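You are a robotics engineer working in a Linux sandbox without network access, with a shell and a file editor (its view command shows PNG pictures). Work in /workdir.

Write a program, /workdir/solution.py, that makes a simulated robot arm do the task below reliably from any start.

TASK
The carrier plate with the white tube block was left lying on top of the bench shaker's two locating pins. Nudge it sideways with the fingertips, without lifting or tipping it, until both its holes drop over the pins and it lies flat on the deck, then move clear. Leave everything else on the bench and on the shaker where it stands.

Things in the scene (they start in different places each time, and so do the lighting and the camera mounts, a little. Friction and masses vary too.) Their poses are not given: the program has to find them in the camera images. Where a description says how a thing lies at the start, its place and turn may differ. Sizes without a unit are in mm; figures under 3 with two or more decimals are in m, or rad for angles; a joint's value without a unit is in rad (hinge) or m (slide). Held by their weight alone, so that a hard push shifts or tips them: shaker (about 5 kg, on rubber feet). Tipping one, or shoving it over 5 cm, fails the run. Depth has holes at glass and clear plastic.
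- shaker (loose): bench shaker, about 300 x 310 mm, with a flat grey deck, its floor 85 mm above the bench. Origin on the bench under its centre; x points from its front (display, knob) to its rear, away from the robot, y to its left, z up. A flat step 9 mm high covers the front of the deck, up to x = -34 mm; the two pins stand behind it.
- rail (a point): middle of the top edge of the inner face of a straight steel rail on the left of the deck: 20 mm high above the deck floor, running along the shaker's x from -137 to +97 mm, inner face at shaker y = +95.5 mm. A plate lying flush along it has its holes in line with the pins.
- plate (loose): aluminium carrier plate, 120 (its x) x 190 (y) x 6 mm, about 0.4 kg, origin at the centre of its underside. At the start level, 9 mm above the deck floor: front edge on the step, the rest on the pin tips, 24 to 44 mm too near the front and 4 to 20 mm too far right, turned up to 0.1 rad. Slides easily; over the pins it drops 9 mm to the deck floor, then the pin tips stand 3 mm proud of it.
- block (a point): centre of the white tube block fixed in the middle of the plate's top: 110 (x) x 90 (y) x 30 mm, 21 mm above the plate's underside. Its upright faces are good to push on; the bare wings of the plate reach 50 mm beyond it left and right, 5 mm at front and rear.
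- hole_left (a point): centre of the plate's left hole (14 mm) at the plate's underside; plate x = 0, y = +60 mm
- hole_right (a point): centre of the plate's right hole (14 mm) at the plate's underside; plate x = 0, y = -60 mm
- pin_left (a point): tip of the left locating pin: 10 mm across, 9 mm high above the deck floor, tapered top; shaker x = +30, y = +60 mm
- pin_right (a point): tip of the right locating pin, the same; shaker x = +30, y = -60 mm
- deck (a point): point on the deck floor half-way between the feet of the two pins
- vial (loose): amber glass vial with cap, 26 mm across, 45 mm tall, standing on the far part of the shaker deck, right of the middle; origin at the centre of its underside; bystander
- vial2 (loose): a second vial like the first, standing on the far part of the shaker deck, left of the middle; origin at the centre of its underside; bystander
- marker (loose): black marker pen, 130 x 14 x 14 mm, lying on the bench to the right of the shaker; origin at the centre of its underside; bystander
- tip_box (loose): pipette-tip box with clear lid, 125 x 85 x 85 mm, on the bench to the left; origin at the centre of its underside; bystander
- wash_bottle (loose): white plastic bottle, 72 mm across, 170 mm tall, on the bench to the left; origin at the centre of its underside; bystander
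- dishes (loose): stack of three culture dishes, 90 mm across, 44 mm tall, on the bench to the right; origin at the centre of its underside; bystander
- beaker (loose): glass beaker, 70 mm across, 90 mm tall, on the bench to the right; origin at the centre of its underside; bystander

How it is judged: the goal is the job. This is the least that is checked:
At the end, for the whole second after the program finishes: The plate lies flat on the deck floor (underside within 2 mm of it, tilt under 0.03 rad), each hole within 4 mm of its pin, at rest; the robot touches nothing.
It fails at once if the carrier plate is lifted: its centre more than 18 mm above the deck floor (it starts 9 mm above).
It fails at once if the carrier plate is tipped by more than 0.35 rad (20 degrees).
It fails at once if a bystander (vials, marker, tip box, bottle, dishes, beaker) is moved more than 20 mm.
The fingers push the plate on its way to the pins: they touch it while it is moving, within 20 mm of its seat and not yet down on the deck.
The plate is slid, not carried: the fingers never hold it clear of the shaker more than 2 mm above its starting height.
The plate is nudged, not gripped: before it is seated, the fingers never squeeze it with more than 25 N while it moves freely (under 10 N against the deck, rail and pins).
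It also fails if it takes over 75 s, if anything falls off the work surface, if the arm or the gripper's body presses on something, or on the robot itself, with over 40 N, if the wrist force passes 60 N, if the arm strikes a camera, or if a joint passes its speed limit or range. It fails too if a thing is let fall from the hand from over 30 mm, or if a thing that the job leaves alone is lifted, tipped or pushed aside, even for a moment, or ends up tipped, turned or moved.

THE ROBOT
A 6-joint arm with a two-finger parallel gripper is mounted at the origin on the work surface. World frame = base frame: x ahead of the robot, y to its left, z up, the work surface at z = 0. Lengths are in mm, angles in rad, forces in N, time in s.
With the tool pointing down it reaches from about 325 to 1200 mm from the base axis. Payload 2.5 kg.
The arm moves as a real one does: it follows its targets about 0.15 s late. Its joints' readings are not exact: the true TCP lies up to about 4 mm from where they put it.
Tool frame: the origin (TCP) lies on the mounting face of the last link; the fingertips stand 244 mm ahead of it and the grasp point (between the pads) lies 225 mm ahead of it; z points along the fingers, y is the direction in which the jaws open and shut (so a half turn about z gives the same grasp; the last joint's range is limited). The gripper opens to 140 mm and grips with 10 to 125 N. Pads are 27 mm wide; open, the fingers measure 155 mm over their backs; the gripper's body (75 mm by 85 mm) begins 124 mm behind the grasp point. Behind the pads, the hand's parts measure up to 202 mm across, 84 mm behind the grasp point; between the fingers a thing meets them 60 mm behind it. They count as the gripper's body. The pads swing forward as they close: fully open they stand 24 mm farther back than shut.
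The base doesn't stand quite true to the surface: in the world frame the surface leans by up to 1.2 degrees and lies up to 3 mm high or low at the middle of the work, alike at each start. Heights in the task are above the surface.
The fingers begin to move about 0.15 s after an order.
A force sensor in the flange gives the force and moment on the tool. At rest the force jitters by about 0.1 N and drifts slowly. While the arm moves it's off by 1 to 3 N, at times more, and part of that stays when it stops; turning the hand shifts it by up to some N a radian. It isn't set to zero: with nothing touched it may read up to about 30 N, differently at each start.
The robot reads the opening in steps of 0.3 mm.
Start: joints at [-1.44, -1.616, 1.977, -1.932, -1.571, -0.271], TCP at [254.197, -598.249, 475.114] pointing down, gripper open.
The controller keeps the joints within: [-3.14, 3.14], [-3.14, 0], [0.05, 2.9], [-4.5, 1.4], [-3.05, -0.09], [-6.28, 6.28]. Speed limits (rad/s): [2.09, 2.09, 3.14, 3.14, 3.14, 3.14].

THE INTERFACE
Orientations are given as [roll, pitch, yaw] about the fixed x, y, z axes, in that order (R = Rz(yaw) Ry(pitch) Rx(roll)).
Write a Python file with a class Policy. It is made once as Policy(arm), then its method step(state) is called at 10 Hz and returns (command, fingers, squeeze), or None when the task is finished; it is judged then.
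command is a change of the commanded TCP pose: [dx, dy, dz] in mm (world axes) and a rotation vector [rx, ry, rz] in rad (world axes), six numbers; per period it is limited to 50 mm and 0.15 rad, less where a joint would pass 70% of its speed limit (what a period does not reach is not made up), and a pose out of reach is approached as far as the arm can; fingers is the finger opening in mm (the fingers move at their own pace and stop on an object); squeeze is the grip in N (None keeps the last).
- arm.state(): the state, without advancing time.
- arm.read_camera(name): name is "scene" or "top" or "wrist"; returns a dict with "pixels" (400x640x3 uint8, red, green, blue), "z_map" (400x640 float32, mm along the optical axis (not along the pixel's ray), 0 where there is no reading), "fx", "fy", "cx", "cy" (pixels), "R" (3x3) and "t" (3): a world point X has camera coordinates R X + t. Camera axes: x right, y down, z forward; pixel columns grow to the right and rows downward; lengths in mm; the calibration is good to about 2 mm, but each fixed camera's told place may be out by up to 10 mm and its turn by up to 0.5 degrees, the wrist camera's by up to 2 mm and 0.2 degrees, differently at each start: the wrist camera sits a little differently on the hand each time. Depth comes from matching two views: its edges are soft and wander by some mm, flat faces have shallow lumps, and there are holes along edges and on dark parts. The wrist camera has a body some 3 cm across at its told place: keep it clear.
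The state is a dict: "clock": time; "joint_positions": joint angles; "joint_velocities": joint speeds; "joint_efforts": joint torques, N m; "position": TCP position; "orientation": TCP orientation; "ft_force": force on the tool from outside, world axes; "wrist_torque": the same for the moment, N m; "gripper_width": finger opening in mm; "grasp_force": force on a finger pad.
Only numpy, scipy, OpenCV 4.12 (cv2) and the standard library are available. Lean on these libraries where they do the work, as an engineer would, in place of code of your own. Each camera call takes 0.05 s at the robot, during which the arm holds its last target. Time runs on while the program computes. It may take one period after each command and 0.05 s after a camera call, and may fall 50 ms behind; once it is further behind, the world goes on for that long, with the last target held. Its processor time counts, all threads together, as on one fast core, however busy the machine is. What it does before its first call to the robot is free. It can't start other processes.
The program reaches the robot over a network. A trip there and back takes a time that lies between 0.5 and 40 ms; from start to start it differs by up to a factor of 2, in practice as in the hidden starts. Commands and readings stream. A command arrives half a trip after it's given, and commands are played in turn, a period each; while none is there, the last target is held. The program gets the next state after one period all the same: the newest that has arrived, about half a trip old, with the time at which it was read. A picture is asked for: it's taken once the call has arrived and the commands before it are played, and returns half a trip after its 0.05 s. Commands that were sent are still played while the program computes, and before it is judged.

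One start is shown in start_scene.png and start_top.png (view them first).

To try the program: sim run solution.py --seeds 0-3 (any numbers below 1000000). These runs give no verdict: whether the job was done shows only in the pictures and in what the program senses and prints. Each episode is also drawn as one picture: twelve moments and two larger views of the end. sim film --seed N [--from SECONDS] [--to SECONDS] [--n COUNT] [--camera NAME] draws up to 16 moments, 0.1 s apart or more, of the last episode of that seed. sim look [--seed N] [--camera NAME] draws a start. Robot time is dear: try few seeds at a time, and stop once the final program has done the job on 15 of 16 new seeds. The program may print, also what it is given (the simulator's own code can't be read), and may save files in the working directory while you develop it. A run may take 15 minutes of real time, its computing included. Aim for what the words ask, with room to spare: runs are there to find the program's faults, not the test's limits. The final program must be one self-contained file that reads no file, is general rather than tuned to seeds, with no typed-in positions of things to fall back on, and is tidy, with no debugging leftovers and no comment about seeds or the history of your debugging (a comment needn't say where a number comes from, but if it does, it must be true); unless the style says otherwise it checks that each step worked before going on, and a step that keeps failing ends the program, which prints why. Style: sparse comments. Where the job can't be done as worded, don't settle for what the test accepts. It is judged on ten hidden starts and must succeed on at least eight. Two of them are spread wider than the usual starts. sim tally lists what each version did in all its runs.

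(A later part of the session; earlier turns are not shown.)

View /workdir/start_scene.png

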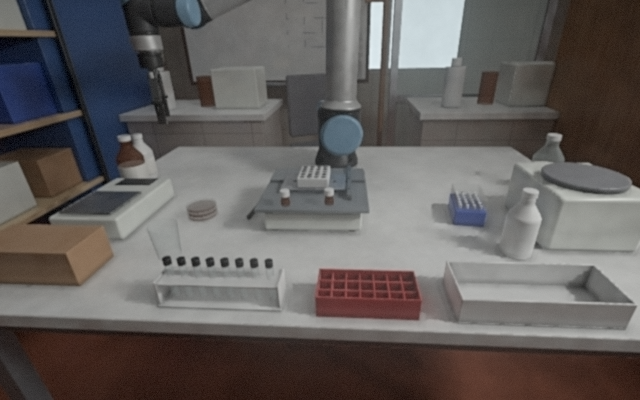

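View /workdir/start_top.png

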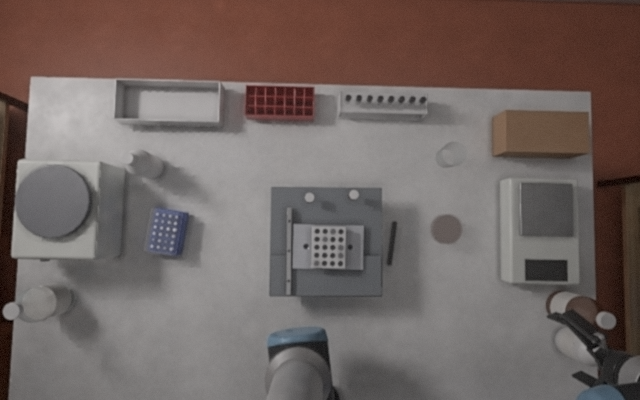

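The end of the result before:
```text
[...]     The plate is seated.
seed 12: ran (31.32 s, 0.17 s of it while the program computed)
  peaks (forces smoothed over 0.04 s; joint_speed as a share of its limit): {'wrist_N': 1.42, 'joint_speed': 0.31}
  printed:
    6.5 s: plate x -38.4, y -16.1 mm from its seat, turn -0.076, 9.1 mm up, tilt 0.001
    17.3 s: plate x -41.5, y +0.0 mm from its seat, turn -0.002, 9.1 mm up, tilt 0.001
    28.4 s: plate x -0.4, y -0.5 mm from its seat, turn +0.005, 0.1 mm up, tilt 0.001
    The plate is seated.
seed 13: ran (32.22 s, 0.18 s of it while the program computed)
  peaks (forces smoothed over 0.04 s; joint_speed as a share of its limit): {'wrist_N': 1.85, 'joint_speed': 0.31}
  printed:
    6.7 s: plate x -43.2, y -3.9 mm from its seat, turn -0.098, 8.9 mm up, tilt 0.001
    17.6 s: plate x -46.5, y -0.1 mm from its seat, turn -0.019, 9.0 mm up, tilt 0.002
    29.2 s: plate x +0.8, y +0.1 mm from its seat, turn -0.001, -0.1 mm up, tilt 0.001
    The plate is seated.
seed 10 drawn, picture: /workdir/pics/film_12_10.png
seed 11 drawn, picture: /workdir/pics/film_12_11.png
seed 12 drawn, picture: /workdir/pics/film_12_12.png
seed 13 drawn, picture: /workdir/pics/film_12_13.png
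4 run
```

```bash
cd /workdir; sim film --seed 13 --from 22.2 --to 26 --n 16 --camera wrist
```

View /workdir/pics/film_12_13.png

```text
picture: /workdir/pics/part_0_13.png
```

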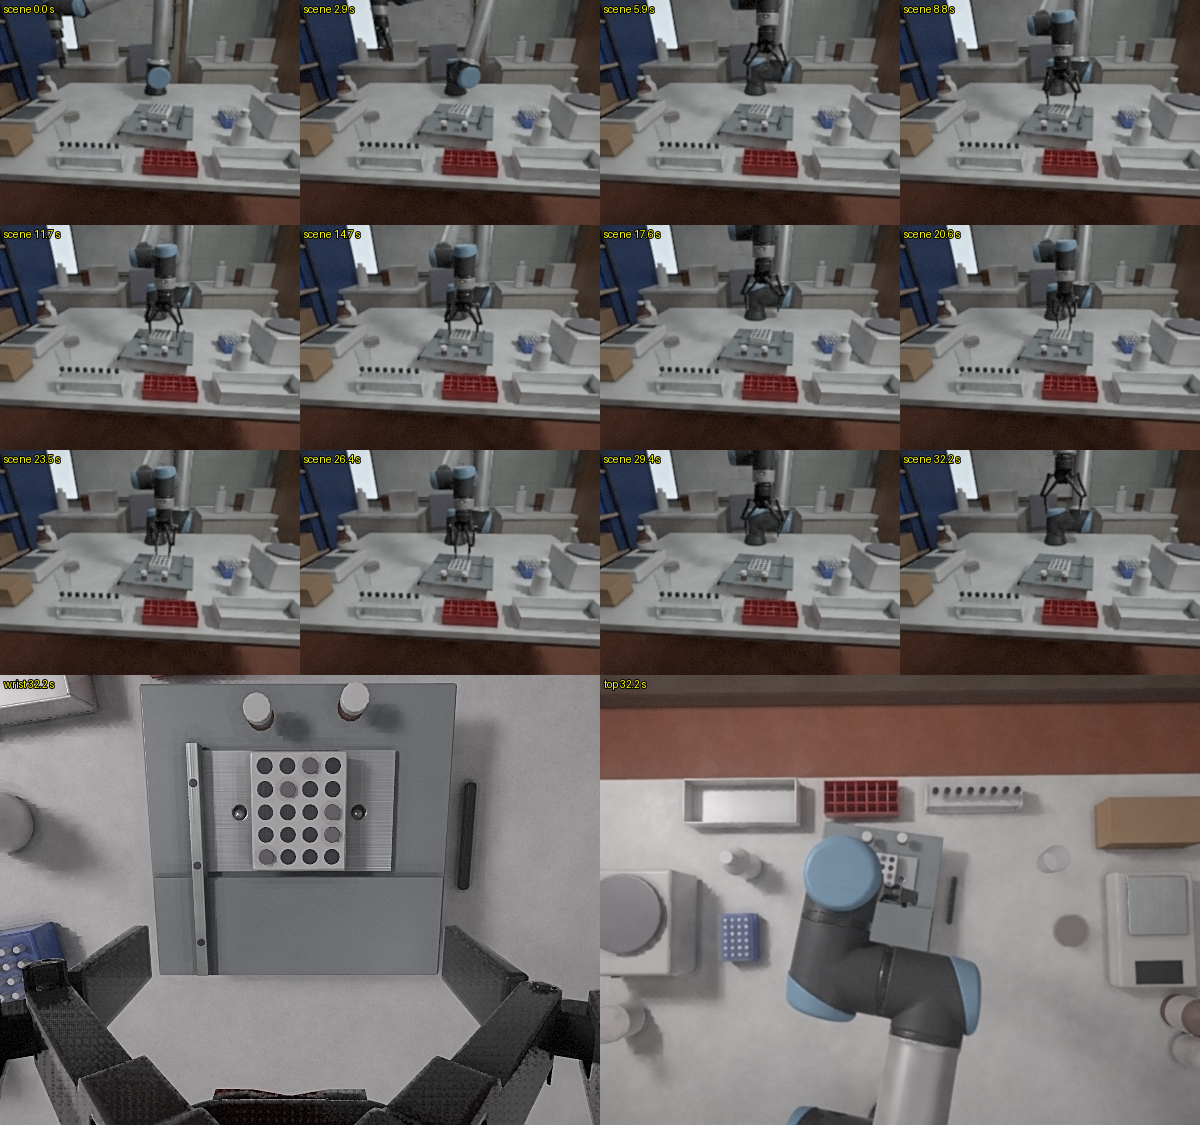

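View /workdir/pics/part_0_13.png

```bash
cd /workdir; cat solution.py
```

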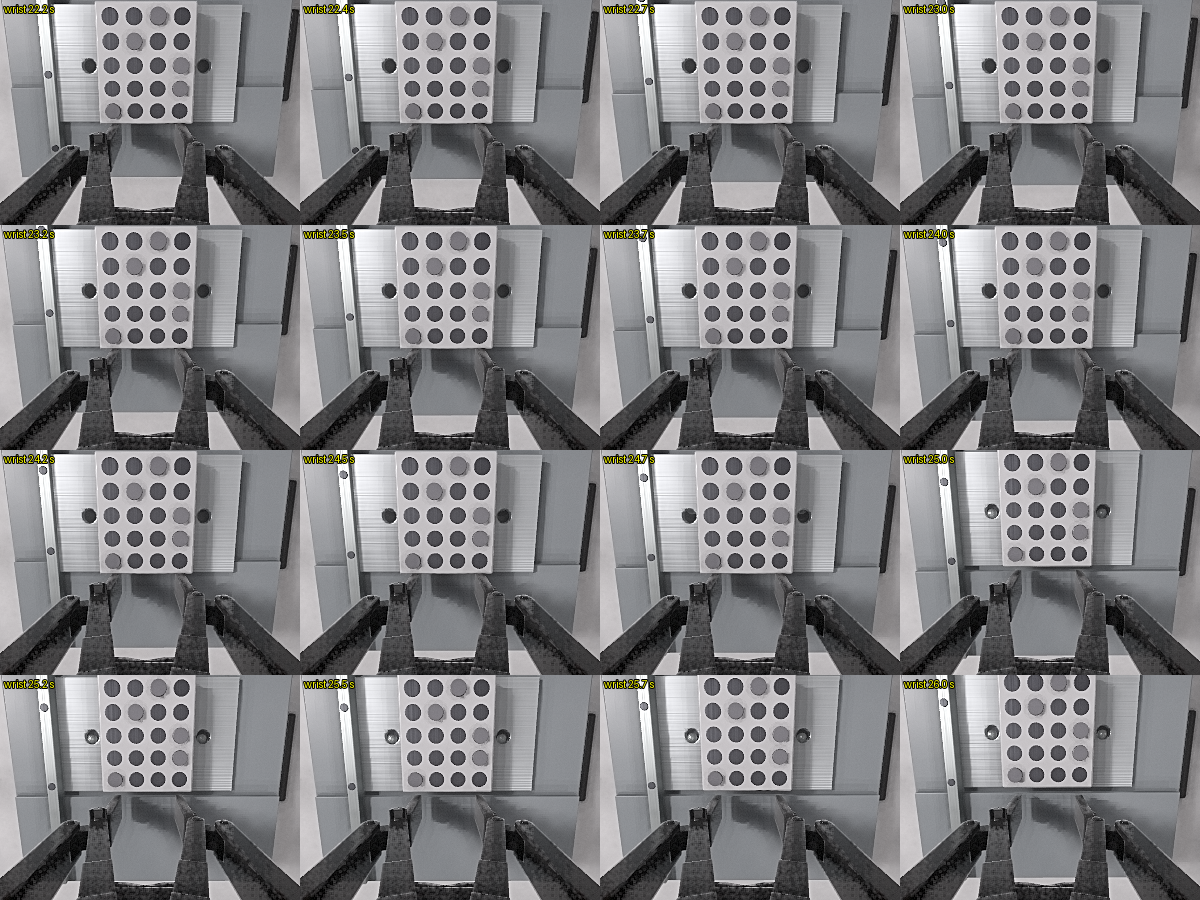

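```text
"""Nudge the carrier plate against the shaker's rail, then along it until it drops over the pins."""
from dataclasses import dataclass

import cv2
import numpy as np
from scipy.optimize import least_squares
from scipy.spatial.transform import Rotation

# Shaker frame: origin on the deck floor above the shaker's centre; mm and rad.
DECK_SIZE = np.array([300.0, 310.0])
DECK_HEIGHT = 85.0
STEP_X, STEP_H = -34.0, 9.0
RAIL_H = 20.0
RAIL_TOP_Y = 100.9  # middle of the rail's top as the wrist depth shows it
FLUSH_Y = 0.5
PIN_X = 30.0
BLOCK_HALF = np.array([55.0, 45.0])
BLOCK_TOP = 36.0
HOLE_Y = 60.0

FINGER_LENGTH = 244.0
PAD_HALF = 13.5
OPEN, STRADDLE, FORK = 140.0, 120.0, 56.0
TIP_SETBACK = {OPEN: 24.0, STRADDLE: 16.0, FORK: 3.0}
TOOL_DOWN = np.diag([1.0, -1.0, -1.0])
PUSH_H, CLEAR_H = 23.0, 70.0  # fingertip heights above the deck floor
LOOK_AT = (-35.0, 0.0, 150.0)
FORCE_LIMIT = 7.0
PERIOD = 0.1
MAX_PUSHES = 6
LAST_PUSH_TIME = 58.0


class Failure(Exception):
    pass


def rot_z(angle):
    return Rotation.from_euler("z", angle).as_matrix()


@dataclass
class Frame:
    origin: np.ndarray
    axes: np.ndarray

    def local(self, points):
        return (points - self.origin) @ self.axes

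    def world(self, points):
        return np.asarray(points) @ self.axes.T + self.origin

    def moved(self, x, y, yaw):
        return Frame(self.world([x, y, 0.0]), self.axes @ rot_z(yaw))

    def on_plane(self, plane):
        normal = np.array([-plane[0], -plane[1], 1.0])
        tilt = Rotation.align_vectors([normal / np.linalg.norm(normal)], [[0, 0, 1]])[0]
        return Frame(self.world([0, 0, plane[2]]), self.axes @ tilt.as_matrix())


class View:
    """A depth picture as points in a given frame; NaN where there is no reading."""

    def __init__(self, shot, frame):
        self.shot = shot
        self.eye = frame.local(-shot["R"].T @ shot["t"])
        self.turn = shot["R"] @ frame.axes
        depth = np.where(shot["z_map"] > 0, shot["z_map"], np.nan)
        rows, cols = np.indices(depth.shape)
        self.points = self.eye + self.rays(cols, rows) * depth[..., None]
        self.x, self.y, self.z = np.moveaxis(self.points, -1, 0)

    def rays(self, cols, rows):
        s = self.shot
        return np.stack([(cols - s["cx"]) / s["fx"], (rows - s["cy"]) / s["fy"],
                         np.ones(np.shape(cols))], -1) @ self.turn

    def box(self, x, y, z):
        return ((self.x > x[0]) & (self.x < x[1]) & (self.y > y[0]) & (self.y < y[1])
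                & (self.z > z[0]) & (self.z < z[1]))

    def rim(self, top, below, plane):
        """Where the face `top` borders on `below`, as (x, y) on the face's plane."""
        near = np.ones((3, 3), np.uint8)
        top, below = (cv2.morphologyEx(m.astype(np.uint8), cv2.MORPH_OPEN, near) for m in (top, below))
        to_top, to_below = (cv2.distanceTransform(1 - m, cv2.DIST_L2, 3) for m in (top, below))
        side = to_top <= to_below
        close = to_top + to_below < 4
        r1, c1 = np.nonzero((side[1:] != side[:-1]) & close[1:])
        r2, c2 = np.nonzero((side[:, 1:] != side[:, :-1]) & close[:, 1:])
        rays = self.rays(np.r_[c1, c2 + 0.5], np.r_[r1 + 0.5, r2])
        normal = np.array([-plane[0], -plane[1], 1.0])
        reach = (plane[2] - self.eye @ normal) / (rays @ normal)
        return (self.eye + rays * reach[:, None])[:, :2]


def fit_plane(points, what):
    """Robust fit of z = a x + b y + c."""
    if len(points) < 300:
        raise Failure(f"cannot see {what}")
    points = points[::len(points) // 2000 + 1]
    terms = np.c_[points[:, :2], np.ones(len(points))]
    return least_squares(lambda p: terms @ p - points[:, 2], [0, 0, np.median(points[:, 2])],
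                         jac=lambda p: terms.copy(), loss="cauchy", x_scale=[0.01, 0.01, 1]).x


def in_pose(xy, pose):
    c, s = np.cos(pose[2]), np.sin(pose[2])
    return (xy - pose[:2]) @ np.array([[c, -s], [s, c]])


def largest_part(mask):
    count, labels, stats, _ = cv2.connectedComponentsWithStats(mask.astype(np.uint8), connectivity=4)
    return labels == 1 + np.argmax(stats[1:, cv2.CC_STAT_AREA]) if count > 1 else mask


def rectangle(xy):
    """Pose and size of the enclosing rectangle, its x axis the one nearest to the frame's."""
    (x, y), size, degrees = cv2.minAreaRect(xy.astype(np.float32))
    quarters = round(degrees / 90)
    return (np.array([x, y, np.radians(degrees - 90 * quarters)]),
            np.array(size[::-1] if quarters % 2 else size))


def find_shaker(shot):
    """Rough shaker frame from the top camera: a deck-sized plateau with the block on it."""
    view = View(shot, Frame(np.zeros(3), np.eye(3)))
    bench = fit_plane(view.points[np.abs(view.z) < 35], "the bench")
    height = view.z - bench[0] * view.x - bench[1] * view.y - bench[2]
    raised = ((height > DECK_HEIGHT - 20) & (height < DECK_HEIGHT + 60)).astype(np.uint8)
    count, labels, stats, _ = cv2.connectedComponentsWithStats(
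        cv2.morphologyEx(raised, cv2.MORPH_OPEN, np.ones((5, 5), np.uint8)))
    found = []
    for label in np.flatnonzero(stats[1:, cv2.CC_STAT_AREA] > 3000) + 1:
        part = labels == label
        pose, size = rectangle(view.points[part][:, :2])
        misfit = np.abs(size - DECK_SIZE).sum()
        if misfit < 90 and (height[part] > DECK_HEIGHT + 30).sum() > 500:
            found.append((misfit, *pose))
    if not found:
        raise Failure("cannot find the shaker")
    _, x, y, yaw = min(found)
    return Frame(np.array([x, y, bench @ [x, y, 1] + DECK_HEIGHT]), rot_z(yaw))


def level_on_deck(shot, frame):
    view = View(shot, frame)
    seat = view.box((-60, 100), (-105, 115), (-25, 25))
    floor = view.box((-15, 140), (-145, 145), (-25, 25)) & ~seat
    if floor.any():
        floor &= view.z < np.median(view.z[floor]) + 7
    return frame.on_plane(fit_plane(view.points[floor], "the deck floor"))


def fit_shaker(shot, frame):
    """Refine the shaker frame on the deck floor, the rail and the edge of the step."""
    frame = level_on_deck(shot, frame)
    view = View(shot, frame)
    rail = largest_part(view.box((-85, 125), (65, 135), (RAIL_H - 2.5, RAIL_H + 5)))
    if rail.sum() < 300:
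        raise Failure("cannot see the rail")
    slope, offset = np.polyfit(view.x[rail], view.y[rail], 1)
    frame = frame.moved(0, offset - RAIL_TOP_Y, np.arctan(slope))

    view = View(shot, frame)
    step = view.rim(view.box((-75, 5), (-140, 140), (STEP_H / 2, STEP_H + 2)),
                    view.box((-75, 5), (-140, 140), (-4, STEP_H / 2)), [0, 0, STEP_H])
    step = step[np.abs(step[:, 1]) > 120]
    if len(step) < 15:
        raise Failure("cannot see the step")
    return frame.moved(np.median(step[:, 0]) - STEP_X, 0, 0)


@dataclass
class Plate:
    x: float
    y: float
    yaw: float
    lift: float
    tilt: float

    @property
    def seated(self):
        miss = np.hypot(abs(self.x - PIN_X) + HOLE_Y * abs(self.yaw), self.y)
        return abs(self.lift) < 1.5 and self.tilt < 0.02 and miss < 5.0

    @property
    def in_line(self):
        return abs(self.y) < 1.5 and abs(self.yaw) < 0.03

    def __str__(self):
        return (f"x {self.x - PIN_X:+.1f}, y {self.y:+.1f} mm from its seat, turn {self.yaw:+.3f}, "
                f"{self.lift:.1f} mm up, tilt {self.tilt:.3f}")


def fit_plate(shot, frame):
    """The plate's pose in the shaker frame, from the top face of its block."""
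    view = View(shot, frame)
    top = largest_part(view.box((-100, 105), (-95, 80), (BLOCK_TOP - 8, BLOCK_TOP + 20)))
    plane = fit_plane(view.points[top], "the block")
    above = view.z - plane[0] * view.x - plane[1] * view.y - plane[2]
    rim = view.rim(top & (above > -12), above <= -12, plane)
    if len(rim) < 200:
        raise Failure("cannot see the block's outline")

    def off_outline(p):
        return (np.abs(in_pose(rim, p[:3])) - BLOCK_HALF - p[3]).max(axis=1)

    guess = [np.median(view.x[top]), np.median(view.y[top]), 0.0, 0.0]
    for scale in (3.0, 0.7):
        fit = least_squares(off_outline, guess, loss="cauchy", f_scale=scale, x_scale=[1, 1, 0.02, 1])
        guess = fit.x
    x, y, yaw, swell = fit.x
    if np.median(np.abs(fit.fun)) > 1.5 or abs(swell) > 3:
        raise Failure("the block's outline does not fit")
    return Plate(x, y, yaw, plane @ [x, y, 1] - BLOCK_TOP, np.hypot(*plane[:2]))


def fit_scene(shot, frame):
    for _ in range(2):
        frame = fit_shaker(shot, frame)
    return frame, fit_plate(shot, frame)


class Policy:
    def __init__(self, arm):
        self.arm = arm
        self.state = None
        self.frame = None
        self.opening = OPEN
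        self.script = self.run()

    def step(self, state):
        self.state = state
        command = next(self.script, None)
        return None if command is None else (command, self.opening, 20.0)

    def run(self):
        try:
            self.frame = yield from self.measure("top", find_shaker)
            yield from self.travel()
            yield from self.seat_plate()
        except Failure as failure:
            print(f"Stopped: {failure}")
        yield from self.shift([0, 0, 100], 150)

    def seat_plate(self):
        plate = yield from self.look()
        for _ in range(MAX_PUSHES):
            if plate.seated or self.state["clock"] > LAST_PUSH_TIME:
                break
            if not plate.in_line:
                yield from self.push_to_rail(plate)
            elif plate.x < PIN_X + 2:
                yield from self.push_to_pins(plate)
            else:
                raise Failure(f"the plate has passed the pins: {plate}")
            plate = yield from self.look()
        if not plate.seated:
            raise Failure(f"the plate would not seat: {plate}")
        print("The plate is seated.")

    def push_to_rail(self, plate):
        """With the open hand astride the block, the right pad pushes it left."""
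        touch = np.array([plate.x, plate.y - BLOCK_HALF[1] + STRADDLE / 2, PUSH_H])
        yield from self.push(plate, STRADDLE, touch, np.array([0.0, 1.0, 0.0]),
                             lambda p: np.array([0.0, FLUSH_Y - p.y, 0.0]))

    def push_to_pins(self, plate):
        """Two spread fingertips on the block's front face keep it square to the rail."""
        touch = np.array([plate.x - BLOCK_HALF[0] - PAD_HALF, plate.y, PUSH_H])

        def remainder(p):
            ahead = PIN_X - p.x
            return np.array([ahead, np.clip(-p.y, 0.0, 0.2 * abs(ahead)), 0.0])

        yield from self.push(plate, FORK, touch, np.array([1.0, 0.0, 0.0]), remainder)

    def push(self, plate, opening, touch, direction, remainder):
        """Push most of the way, measure what is left with the fingers in touch, then creep."""
        start = touch - 11.0 * direction
        self.opening = opening
        yield from self.move_tips([*start[:2], CLEAR_H], 120)
        yield from self.await_fingers()
        if (yield from self.guarded([0, 0, PUSH_H - CLEAR_H], 35)):
            if (yield from self.guarded(touch + remainder(plate) - 4.0 * direction - start, 14)):
                yield from self.creep(direction, remainder)
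            yield from self.shift(-6.0 * self.frame.axes @ direction, 20)
        yield from self.move_tips([*self.tips()[:2], CLEAR_H], 100)

    def creep(self, direction, remainder):
        for _ in range(3):
            try:
                plate = yield from self.measure("wrist", fit_plate, self.frame)
            except Failure as failure:
                print(f"Backing off: {failure}")
                return
            left = remainder(plate)
            if plate.seated or left @ direction < 0.7:
                return
            if not (yield from self.guarded(left * min(1.0, 8.0 / np.linalg.norm(left)), 3)):
                return

    def look(self):
        self.opening = OPEN
        yield from self.move_tips(LOOK_AT, 150)
        yield from self.await_fingers()
        self.frame, plate = yield from self.measure("wrist", fit_scene, self.frame)
        print(f"{self.state['clock']:.1f} s: plate {plate}")
        return plate

    def measure(self, camera, fit, *args):
        for tries_left in (2, 1, 0):
            try:
                result = fit(self.arm.read_camera(camera), *args)
            except Failure:
                if not tries_left:
                    raise
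                yield np.zeros(6)
            else:
                yield np.zeros(6)
                return result

    def travel(self):
        yield from self.shift([0, 0, 70], 200)
        height = self.state["position"][2] - FINGER_LENGTH - self.frame.origin[2]
        yield from self.move_tips([*LOOK_AT[:2], height], 350)

    def tip_offset(self):
        return np.array([0.0, 0.0, FINGER_LENGTH - TIP_SETBACK[self.opening]])

    def tips(self):
        return self.frame.local(self.state["position"]) - self.tip_offset()

    def move_tips(self, point, speed):
        """Bring the fingertips to a point of the shaker frame, the hand square to the deck."""
        now = Rotation.from_euler("xyz", self.state["orientation"])
        turn = (Rotation.from_matrix(self.frame.axes @ TOOL_DOWN) * now.inv()).as_rotvec()
        goal = self.frame.world(point + self.tip_offset())
        yield from self.shift(goal - self.state["position"], speed, turn)
        if np.linalg.norm(goal - self.state["position"]) > 3.0:
            raise Failure("the arm did not reach its goal")

    def shift(self, offset, speed, turn=(0.0, 0.0, 0.0)):
        duration = max(np.linalg.norm(offset) / speed, np.linalg.norm(turn) / 0.7)
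        steps = int(duration / PERIOD * np.pi / 2) + 3
        for share in np.diff(-np.cos(np.linspace(0, np.pi, steps + 1))) / 2:
            yield np.r_[offset, turn] * share
        yield from self.settle()

    def guarded(self, offset, speed):
        """Move by an offset in the shaker frame; False if a force stopped the move."""
        offset = self.frame.axes @ offset
        rest = np.array(self.state["ft_force"])
        steps = int(np.linalg.norm(offset) / speed / PERIOD) + 1
        for i in range(steps + 3):
            yield np.r_[offset / steps if i < steps else np.zeros(3), 0, 0, 0]
            if np.linalg.norm(self.state["ft_force"] - rest) > FORCE_LIMIT:
                print("Backing off: the fingers met resistance")
                yield np.r_[-2.0 * offset / steps, 0, 0, 0]
                yield from self.settle()
                return False
        return True

    def settle(self):
        for i in range(12):
            yield np.zeros(6)
            if i >= 2 and np.abs(self.state["joint_velocities"]).max() < 0.005:
                return

    def await_fingers(self):
        for _ in range(25):
            if abs(self.state["gripper_width"] - self.opening) < 1.5:
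                return
            yield np.zeros(6)
        raise Failure("the fingers did not reach their opening")
```

```bash
cd /workdir; cat > v4.py <<'E'
import pickle,glob
from solution import *
o=[]
for f in sorted(glob.glob('g_*.pkl'))[:2]:
    c=pickle.load(open(f,'rb'))['top'];v=View(c,Frame(np.zeros(3),np.eye(3)))
    b=fit_plane(v.points[np.abs(v.z)<35],'');h=v.z-b[0]*v.x-b[1]*v.y-b[2]
    im=c['pixels'][...,::-1].copy();im[(h>65)&(h<145)]=(0,255,0);o.append(im)
    print(np.nanpercentile(h[85:125,250:310],[50,90,99]))
cv2.imwrite('o.png',np.hstack(o))
E
python3 v4.py
```

View /workdir/o.png

```text
[19.58952106 34.03150733 40.76313807]
[19.32857492 33.87862962 39.50158751]
```

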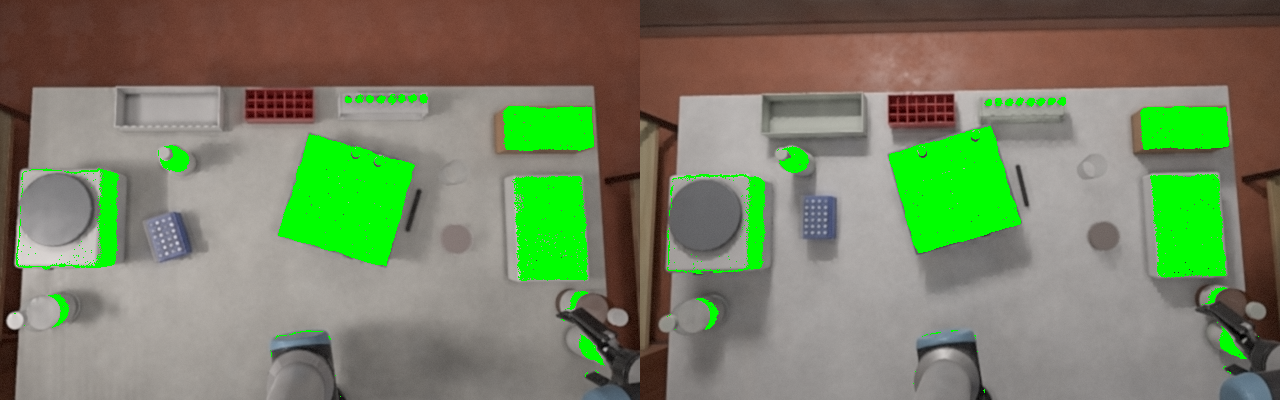

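```bash
cd /workdir; sim run solution.py --seeds 5000-5005 | grep -v drawn; sim run solution.py --seeds 70000-70005 | grep -v drawn; sim tally; ls pics
```

```text
seed 5000: ran (31.22 s, 0.17 s of it while the program computed)
  peaks (forces smoothed over 0.04 s; joint_speed as a share of its limit): {'wrist_N': 1.6, 'joint_speed': 0.32}
  printed:
    6.7 s: plate x -41.2, y -11.9 mm from its seat, turn -0.083, 9.1 mm up, tilt 0.002
    17.0 s: plate x -44.7, y -0.0 mm from its seat, turn -0.006, 9.1 mm up, tilt 0.002
    28.3 s: plate x +0.3, y -0.9 mm from its seat, turn +0.003, -0.0 mm up, tilt 0.000
    The plate is seated.
seed 5001: ran (30.94 s, 0.17 s of it while the program computed)
  peaks (forces smoothed over 0.04 s; joint_speed as a share of its limit): {'wrist_N': 1.41, 'joint_speed': 0.3}
  printed:
    6.8 s: plate x -30.0, y -10.0 mm from its seat, turn -0.038, 8.9 mm up, tilt 0.002
    17.8 s: plate x -30.7, y -0.1 mm from its seat, turn -0.009, 8.9 mm up, tilt 0.002
    27.9 s: plate x +0.8, y +0.0 mm from its seat, turn +0.003, -0.0 mm up, tilt 0.000
    The plate is seated.
seed 5002: ran (31.76 s, 0.16 s of it while the program computed)
  peaks (forces smoothed over 0.04 s; joint_speed as a share of its limit): {'wrist_N': 1.1, 'joint_speed': 0.3}
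  printed:
    6.5 s: plate x -38.5, y -15.3 mm from its seat, turn -0.027, 9.0 mm up, tilt 0.001
    17.9 s: plate x -39.2, y +0.6 mm from its seat, turn -0.004, 9.2 mm up, tilt 0.003
    28.8 s: plate x +0.7, y -0.1 mm from its seat, turn +0.001, 0.2 mm up, tilt 0.002
    The plate is seated.
seed 5003: ran (30.17 s, 0.11 s of it while the program computed)
  peaks (forces smoothed over 0.04 s; joint_speed as a share of its limit): {'wrist_N': 1.88, 'joint_speed': 0.3}
  printed:
    6.0 s: plate x -35.9, y -9.4 mm from its seat, turn +0.023, 9.0 mm up, tilt 0.001
    16.5 s: plate x -35.5, y +0.2 mm from its seat, turn +0.004, 9.0 mm up, tilt 0.001
    27.2 s: plate x +0.2, y -0.1 mm from its seat, turn +0.006, 0.0 mm up, tilt 0.002
    The plate is seated.
seed 5004: ran (31.52 s, 0.12 s of it while the program computed)
  peaks (forces smoothed over 0.04 s; joint_speed as a share of its limit): {'wrist_N': 2.17, 'joint_speed': 0.33}
  printed:
    6.4 s: plate x -43.8, y -13.9 mm from its seat, turn -0.012, 9.1 mm up, tilt 0.001
    17.4 s: plate x -44.2, y +0.6 mm from its seat, turn -0.003, 9.1 mm up, tilt 0.002
    28.6 s: plate x +1.6, y -0.3 mm from its seat, turn +0.002, 0.2 mm up, tilt 0.002
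    The plate is seated.
seed 5005: ran (29.64 s, 0.05 s of it while the program computed)
  peaks (forces smoothed over 0.04 s; joint_speed as a share of its limit): {'wrist_N': 1.55, 'joint_speed': 0.27}
  printed:
    6.3 s: plate x -27.0, y -11.1 mm from its seat, turn -0.074, 9.0 mm up, tilt 0.002
    16.8 s: plate x -29.3, y +0.0 mm from its seat, turn -0.007, 9.0 mm up, tilt 0.002
    26.7 s: plate x +0.9, y +0.0 mm from its seat, turn +0.005, 0.0 mm up, tilt 0.001
    The plate is seated.
6 run
seed 70000: ran (29.17 s, 0.11 s of it while the program computed)
  peaks (forces smoothed over 0.04 s; joint_speed as a share of its limit): {'wrist_N': 3.65, 'joint_speed': 0.32}
  printed:
    6.2 s: plate x -27.0, y -5.4 mm from its seat, turn -0.093, 9.2 mm up, tilt 0.002
    16.0 s: plate x -30.5, y +0.4 mm from its seat, turn -0.003, 9.3 mm up, tilt 0.004
    26.2 s: plate x +0.2, y +0.2 mm from its seat, turn +0.008, 0.2 mm up, tilt 0.001
    The plate is seated.
seed 70001: ran (30.78 s)
  peaks (forces smoothed over 0.04 s; joint_speed as a share of its limit): {'wrist_N': 1.95, 'joint_speed': 0.32}
  printed:
    6.4 s: plate x -25.5, y -15.4 mm from its seat, turn -0.007, 9.1 mm up, tilt 0.001
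    18.1 s: plate x -25.0, y +0.3 mm from its seat, turn -0.003, 9.2 mm up, tilt 0.002
    27.9 s: plate x +0.9, y -0.8 mm from its seat, turn +0.000, 0.2 mm up, tilt 0.001
    The plate is seated.
seed 70002: ran (30.04 s, 0.15 s of it while the program computed)
  peaks (forces smoothed over 0.04 s; joint_speed as a share of its limit): {'wrist_N': 2.61, 'joint_speed': 0.31}
  printed:
    6.3 s: plate x -41.3, y -3.6 mm from its seat, turn +0.034, 9.0 mm up, tilt 0.002
    15.9 s: plate x -40.7, y -0.1 mm from its seat, turn +0.017, 9.0 mm up, tilt 0.001
    27.1 s: plate x +0.6, y +0.5 mm from its seat, turn +0.002, 0.0 mm up, tilt 0.001
    The plate is seated.
seed 70003: ran (29.79 s, 0.19 s of it while the program computed)
  peaks (forces smoothed over 0.04 s; joint_speed as a share of its limit): {'wrist_N': 2.01, 'joint_speed': 0.27}
  printed:
    6.8 s: plate x -29.8, y -8.9 mm from its seat, turn +0.082, 8.9 mm up, tilt 0.001
    17.0 s: plate x -26.3, y +0.4 mm from its seat, turn +0.008, 9.0 mm up, tilt 0.002
    26.9 s: plate x +1.2, y +0.7 mm from its seat, turn -0.002, 0.1 mm up, tilt 0.003
    The plate is seated.
seed 70004: ran (29.65 s, 0.31 s of it while the program computed)
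  peaks (forces smoothed over 0.04 s; joint_speed as a share of its limit): {'wrist_N': 2.38, 'joint_speed': 0.23}
  printed:
    5.8 s: plate x -28.5, y -10.9 mm from its seat, turn -0.096, 8.9 mm up, tilt 0.000
    16.4 s: plate x -31.7, y -0.3 mm from its seat, turn -0.025, 9.1 mm up, tilt 0.002
    26.7 s: plate x +0.6, y -0.1 mm from its seat, turn +0.005, 0.0 mm up, tilt 0.002
    The plate is seated.
seed 70005: ran (30.91 s, 0.11 s of it while the program computed)
  peaks (forces smoothed over 0.04 s; joint_speed as a share of its limit): {'wrist_N': 1.65, 'joint_speed': 0.27}
  printed:
    6.0 s: plate x -27.8, y -17.9 mm from its seat, turn -0.028, 9.1 mm up, tilt 0.003
    17.8 s: plate x -29.0, y +0.4 mm from its seat, turn +0.005, 9.0 mm up, tilt 0.002
    27.9 s: plate x +0.4, y +0.0 mm from its seat, turn +0.007, 0.1 mm up, tilt 0.000
    The plate is seated.
6 run
version 1, grab.py: 3 runs, on seeds 0-2; peak wrist force 0 N, highest fall 0 mm, largest shift of a thing to be left alone 0 mm
version 2, grab2.py: 3 runs, on seeds 1-3; peak wrist force 1 N, highest fall 0 mm, largest shift of a thing to be left alone 0 mm
version 3, solution.py: 2 runs, on seeds 1-2; peak wrist force 2 N, highest fall 2 mm, largest shift of a thing to be left alone 0 mm
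version 4, solution.py as it stands: 16 runs, on seeds 10-13,5000-5005,70000-70005; peak wrist force 4 N, highest fall 2 mm, largest shift of a thing to be left alone 0 mm
film_12_10.png
film_12_11.png
film_12_12.png
film_12_13.png
film_18_5000.png
film_18_5001.png
film_18_5002.png
film_18_5003.png
film_18_5004.png
film_18_5005.png
film_24_70000.png
film_24_70001.png
film_24_70002.png
film_24_70003.png
film_24_70004.png
film_24_70005.png
film_6_1.png
film_6_2.png
film_6_3.png
film_8_1.png
film_8_2.png
look_1.png
part_0_13.png
```

```bash
cd /workdir; python3 -c "
import cv2,glob,numpy as np
t=[cv2.imread(f)[675:995,110:490] for f in sorted(glob.glob('pics/film_12_*')+glob.glob('pics/film_18_*')+glob.glob('pics/film_24_*'))]
cv2.imwrite('o.png',np.vstack([np.hstack(t[i:i+4]) for i in range(0,16,4)]))"; rm -rf d *.pkl grab*.py t.py t2.py v*.py o?.png __pycache__; ls
```

View /workdir/o.png

```text
o.png
pics
solution.py
start_scene.png
start_top.png
```

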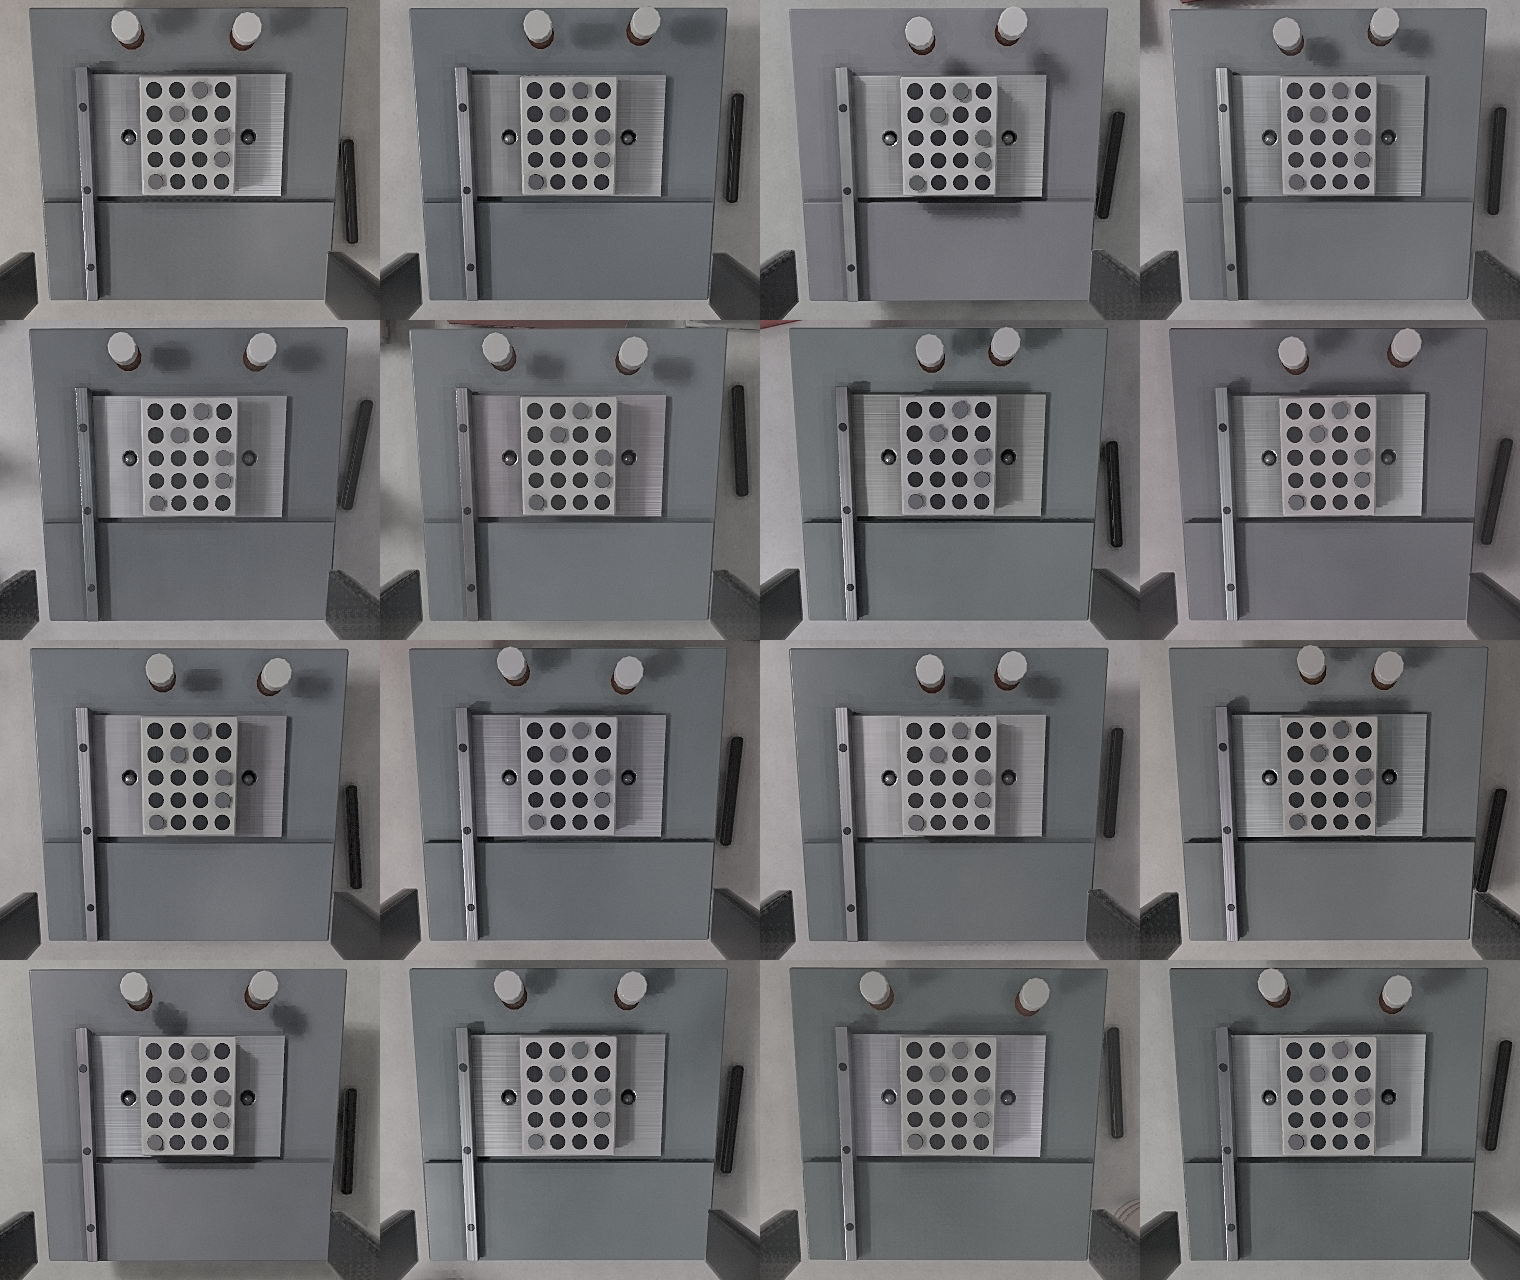

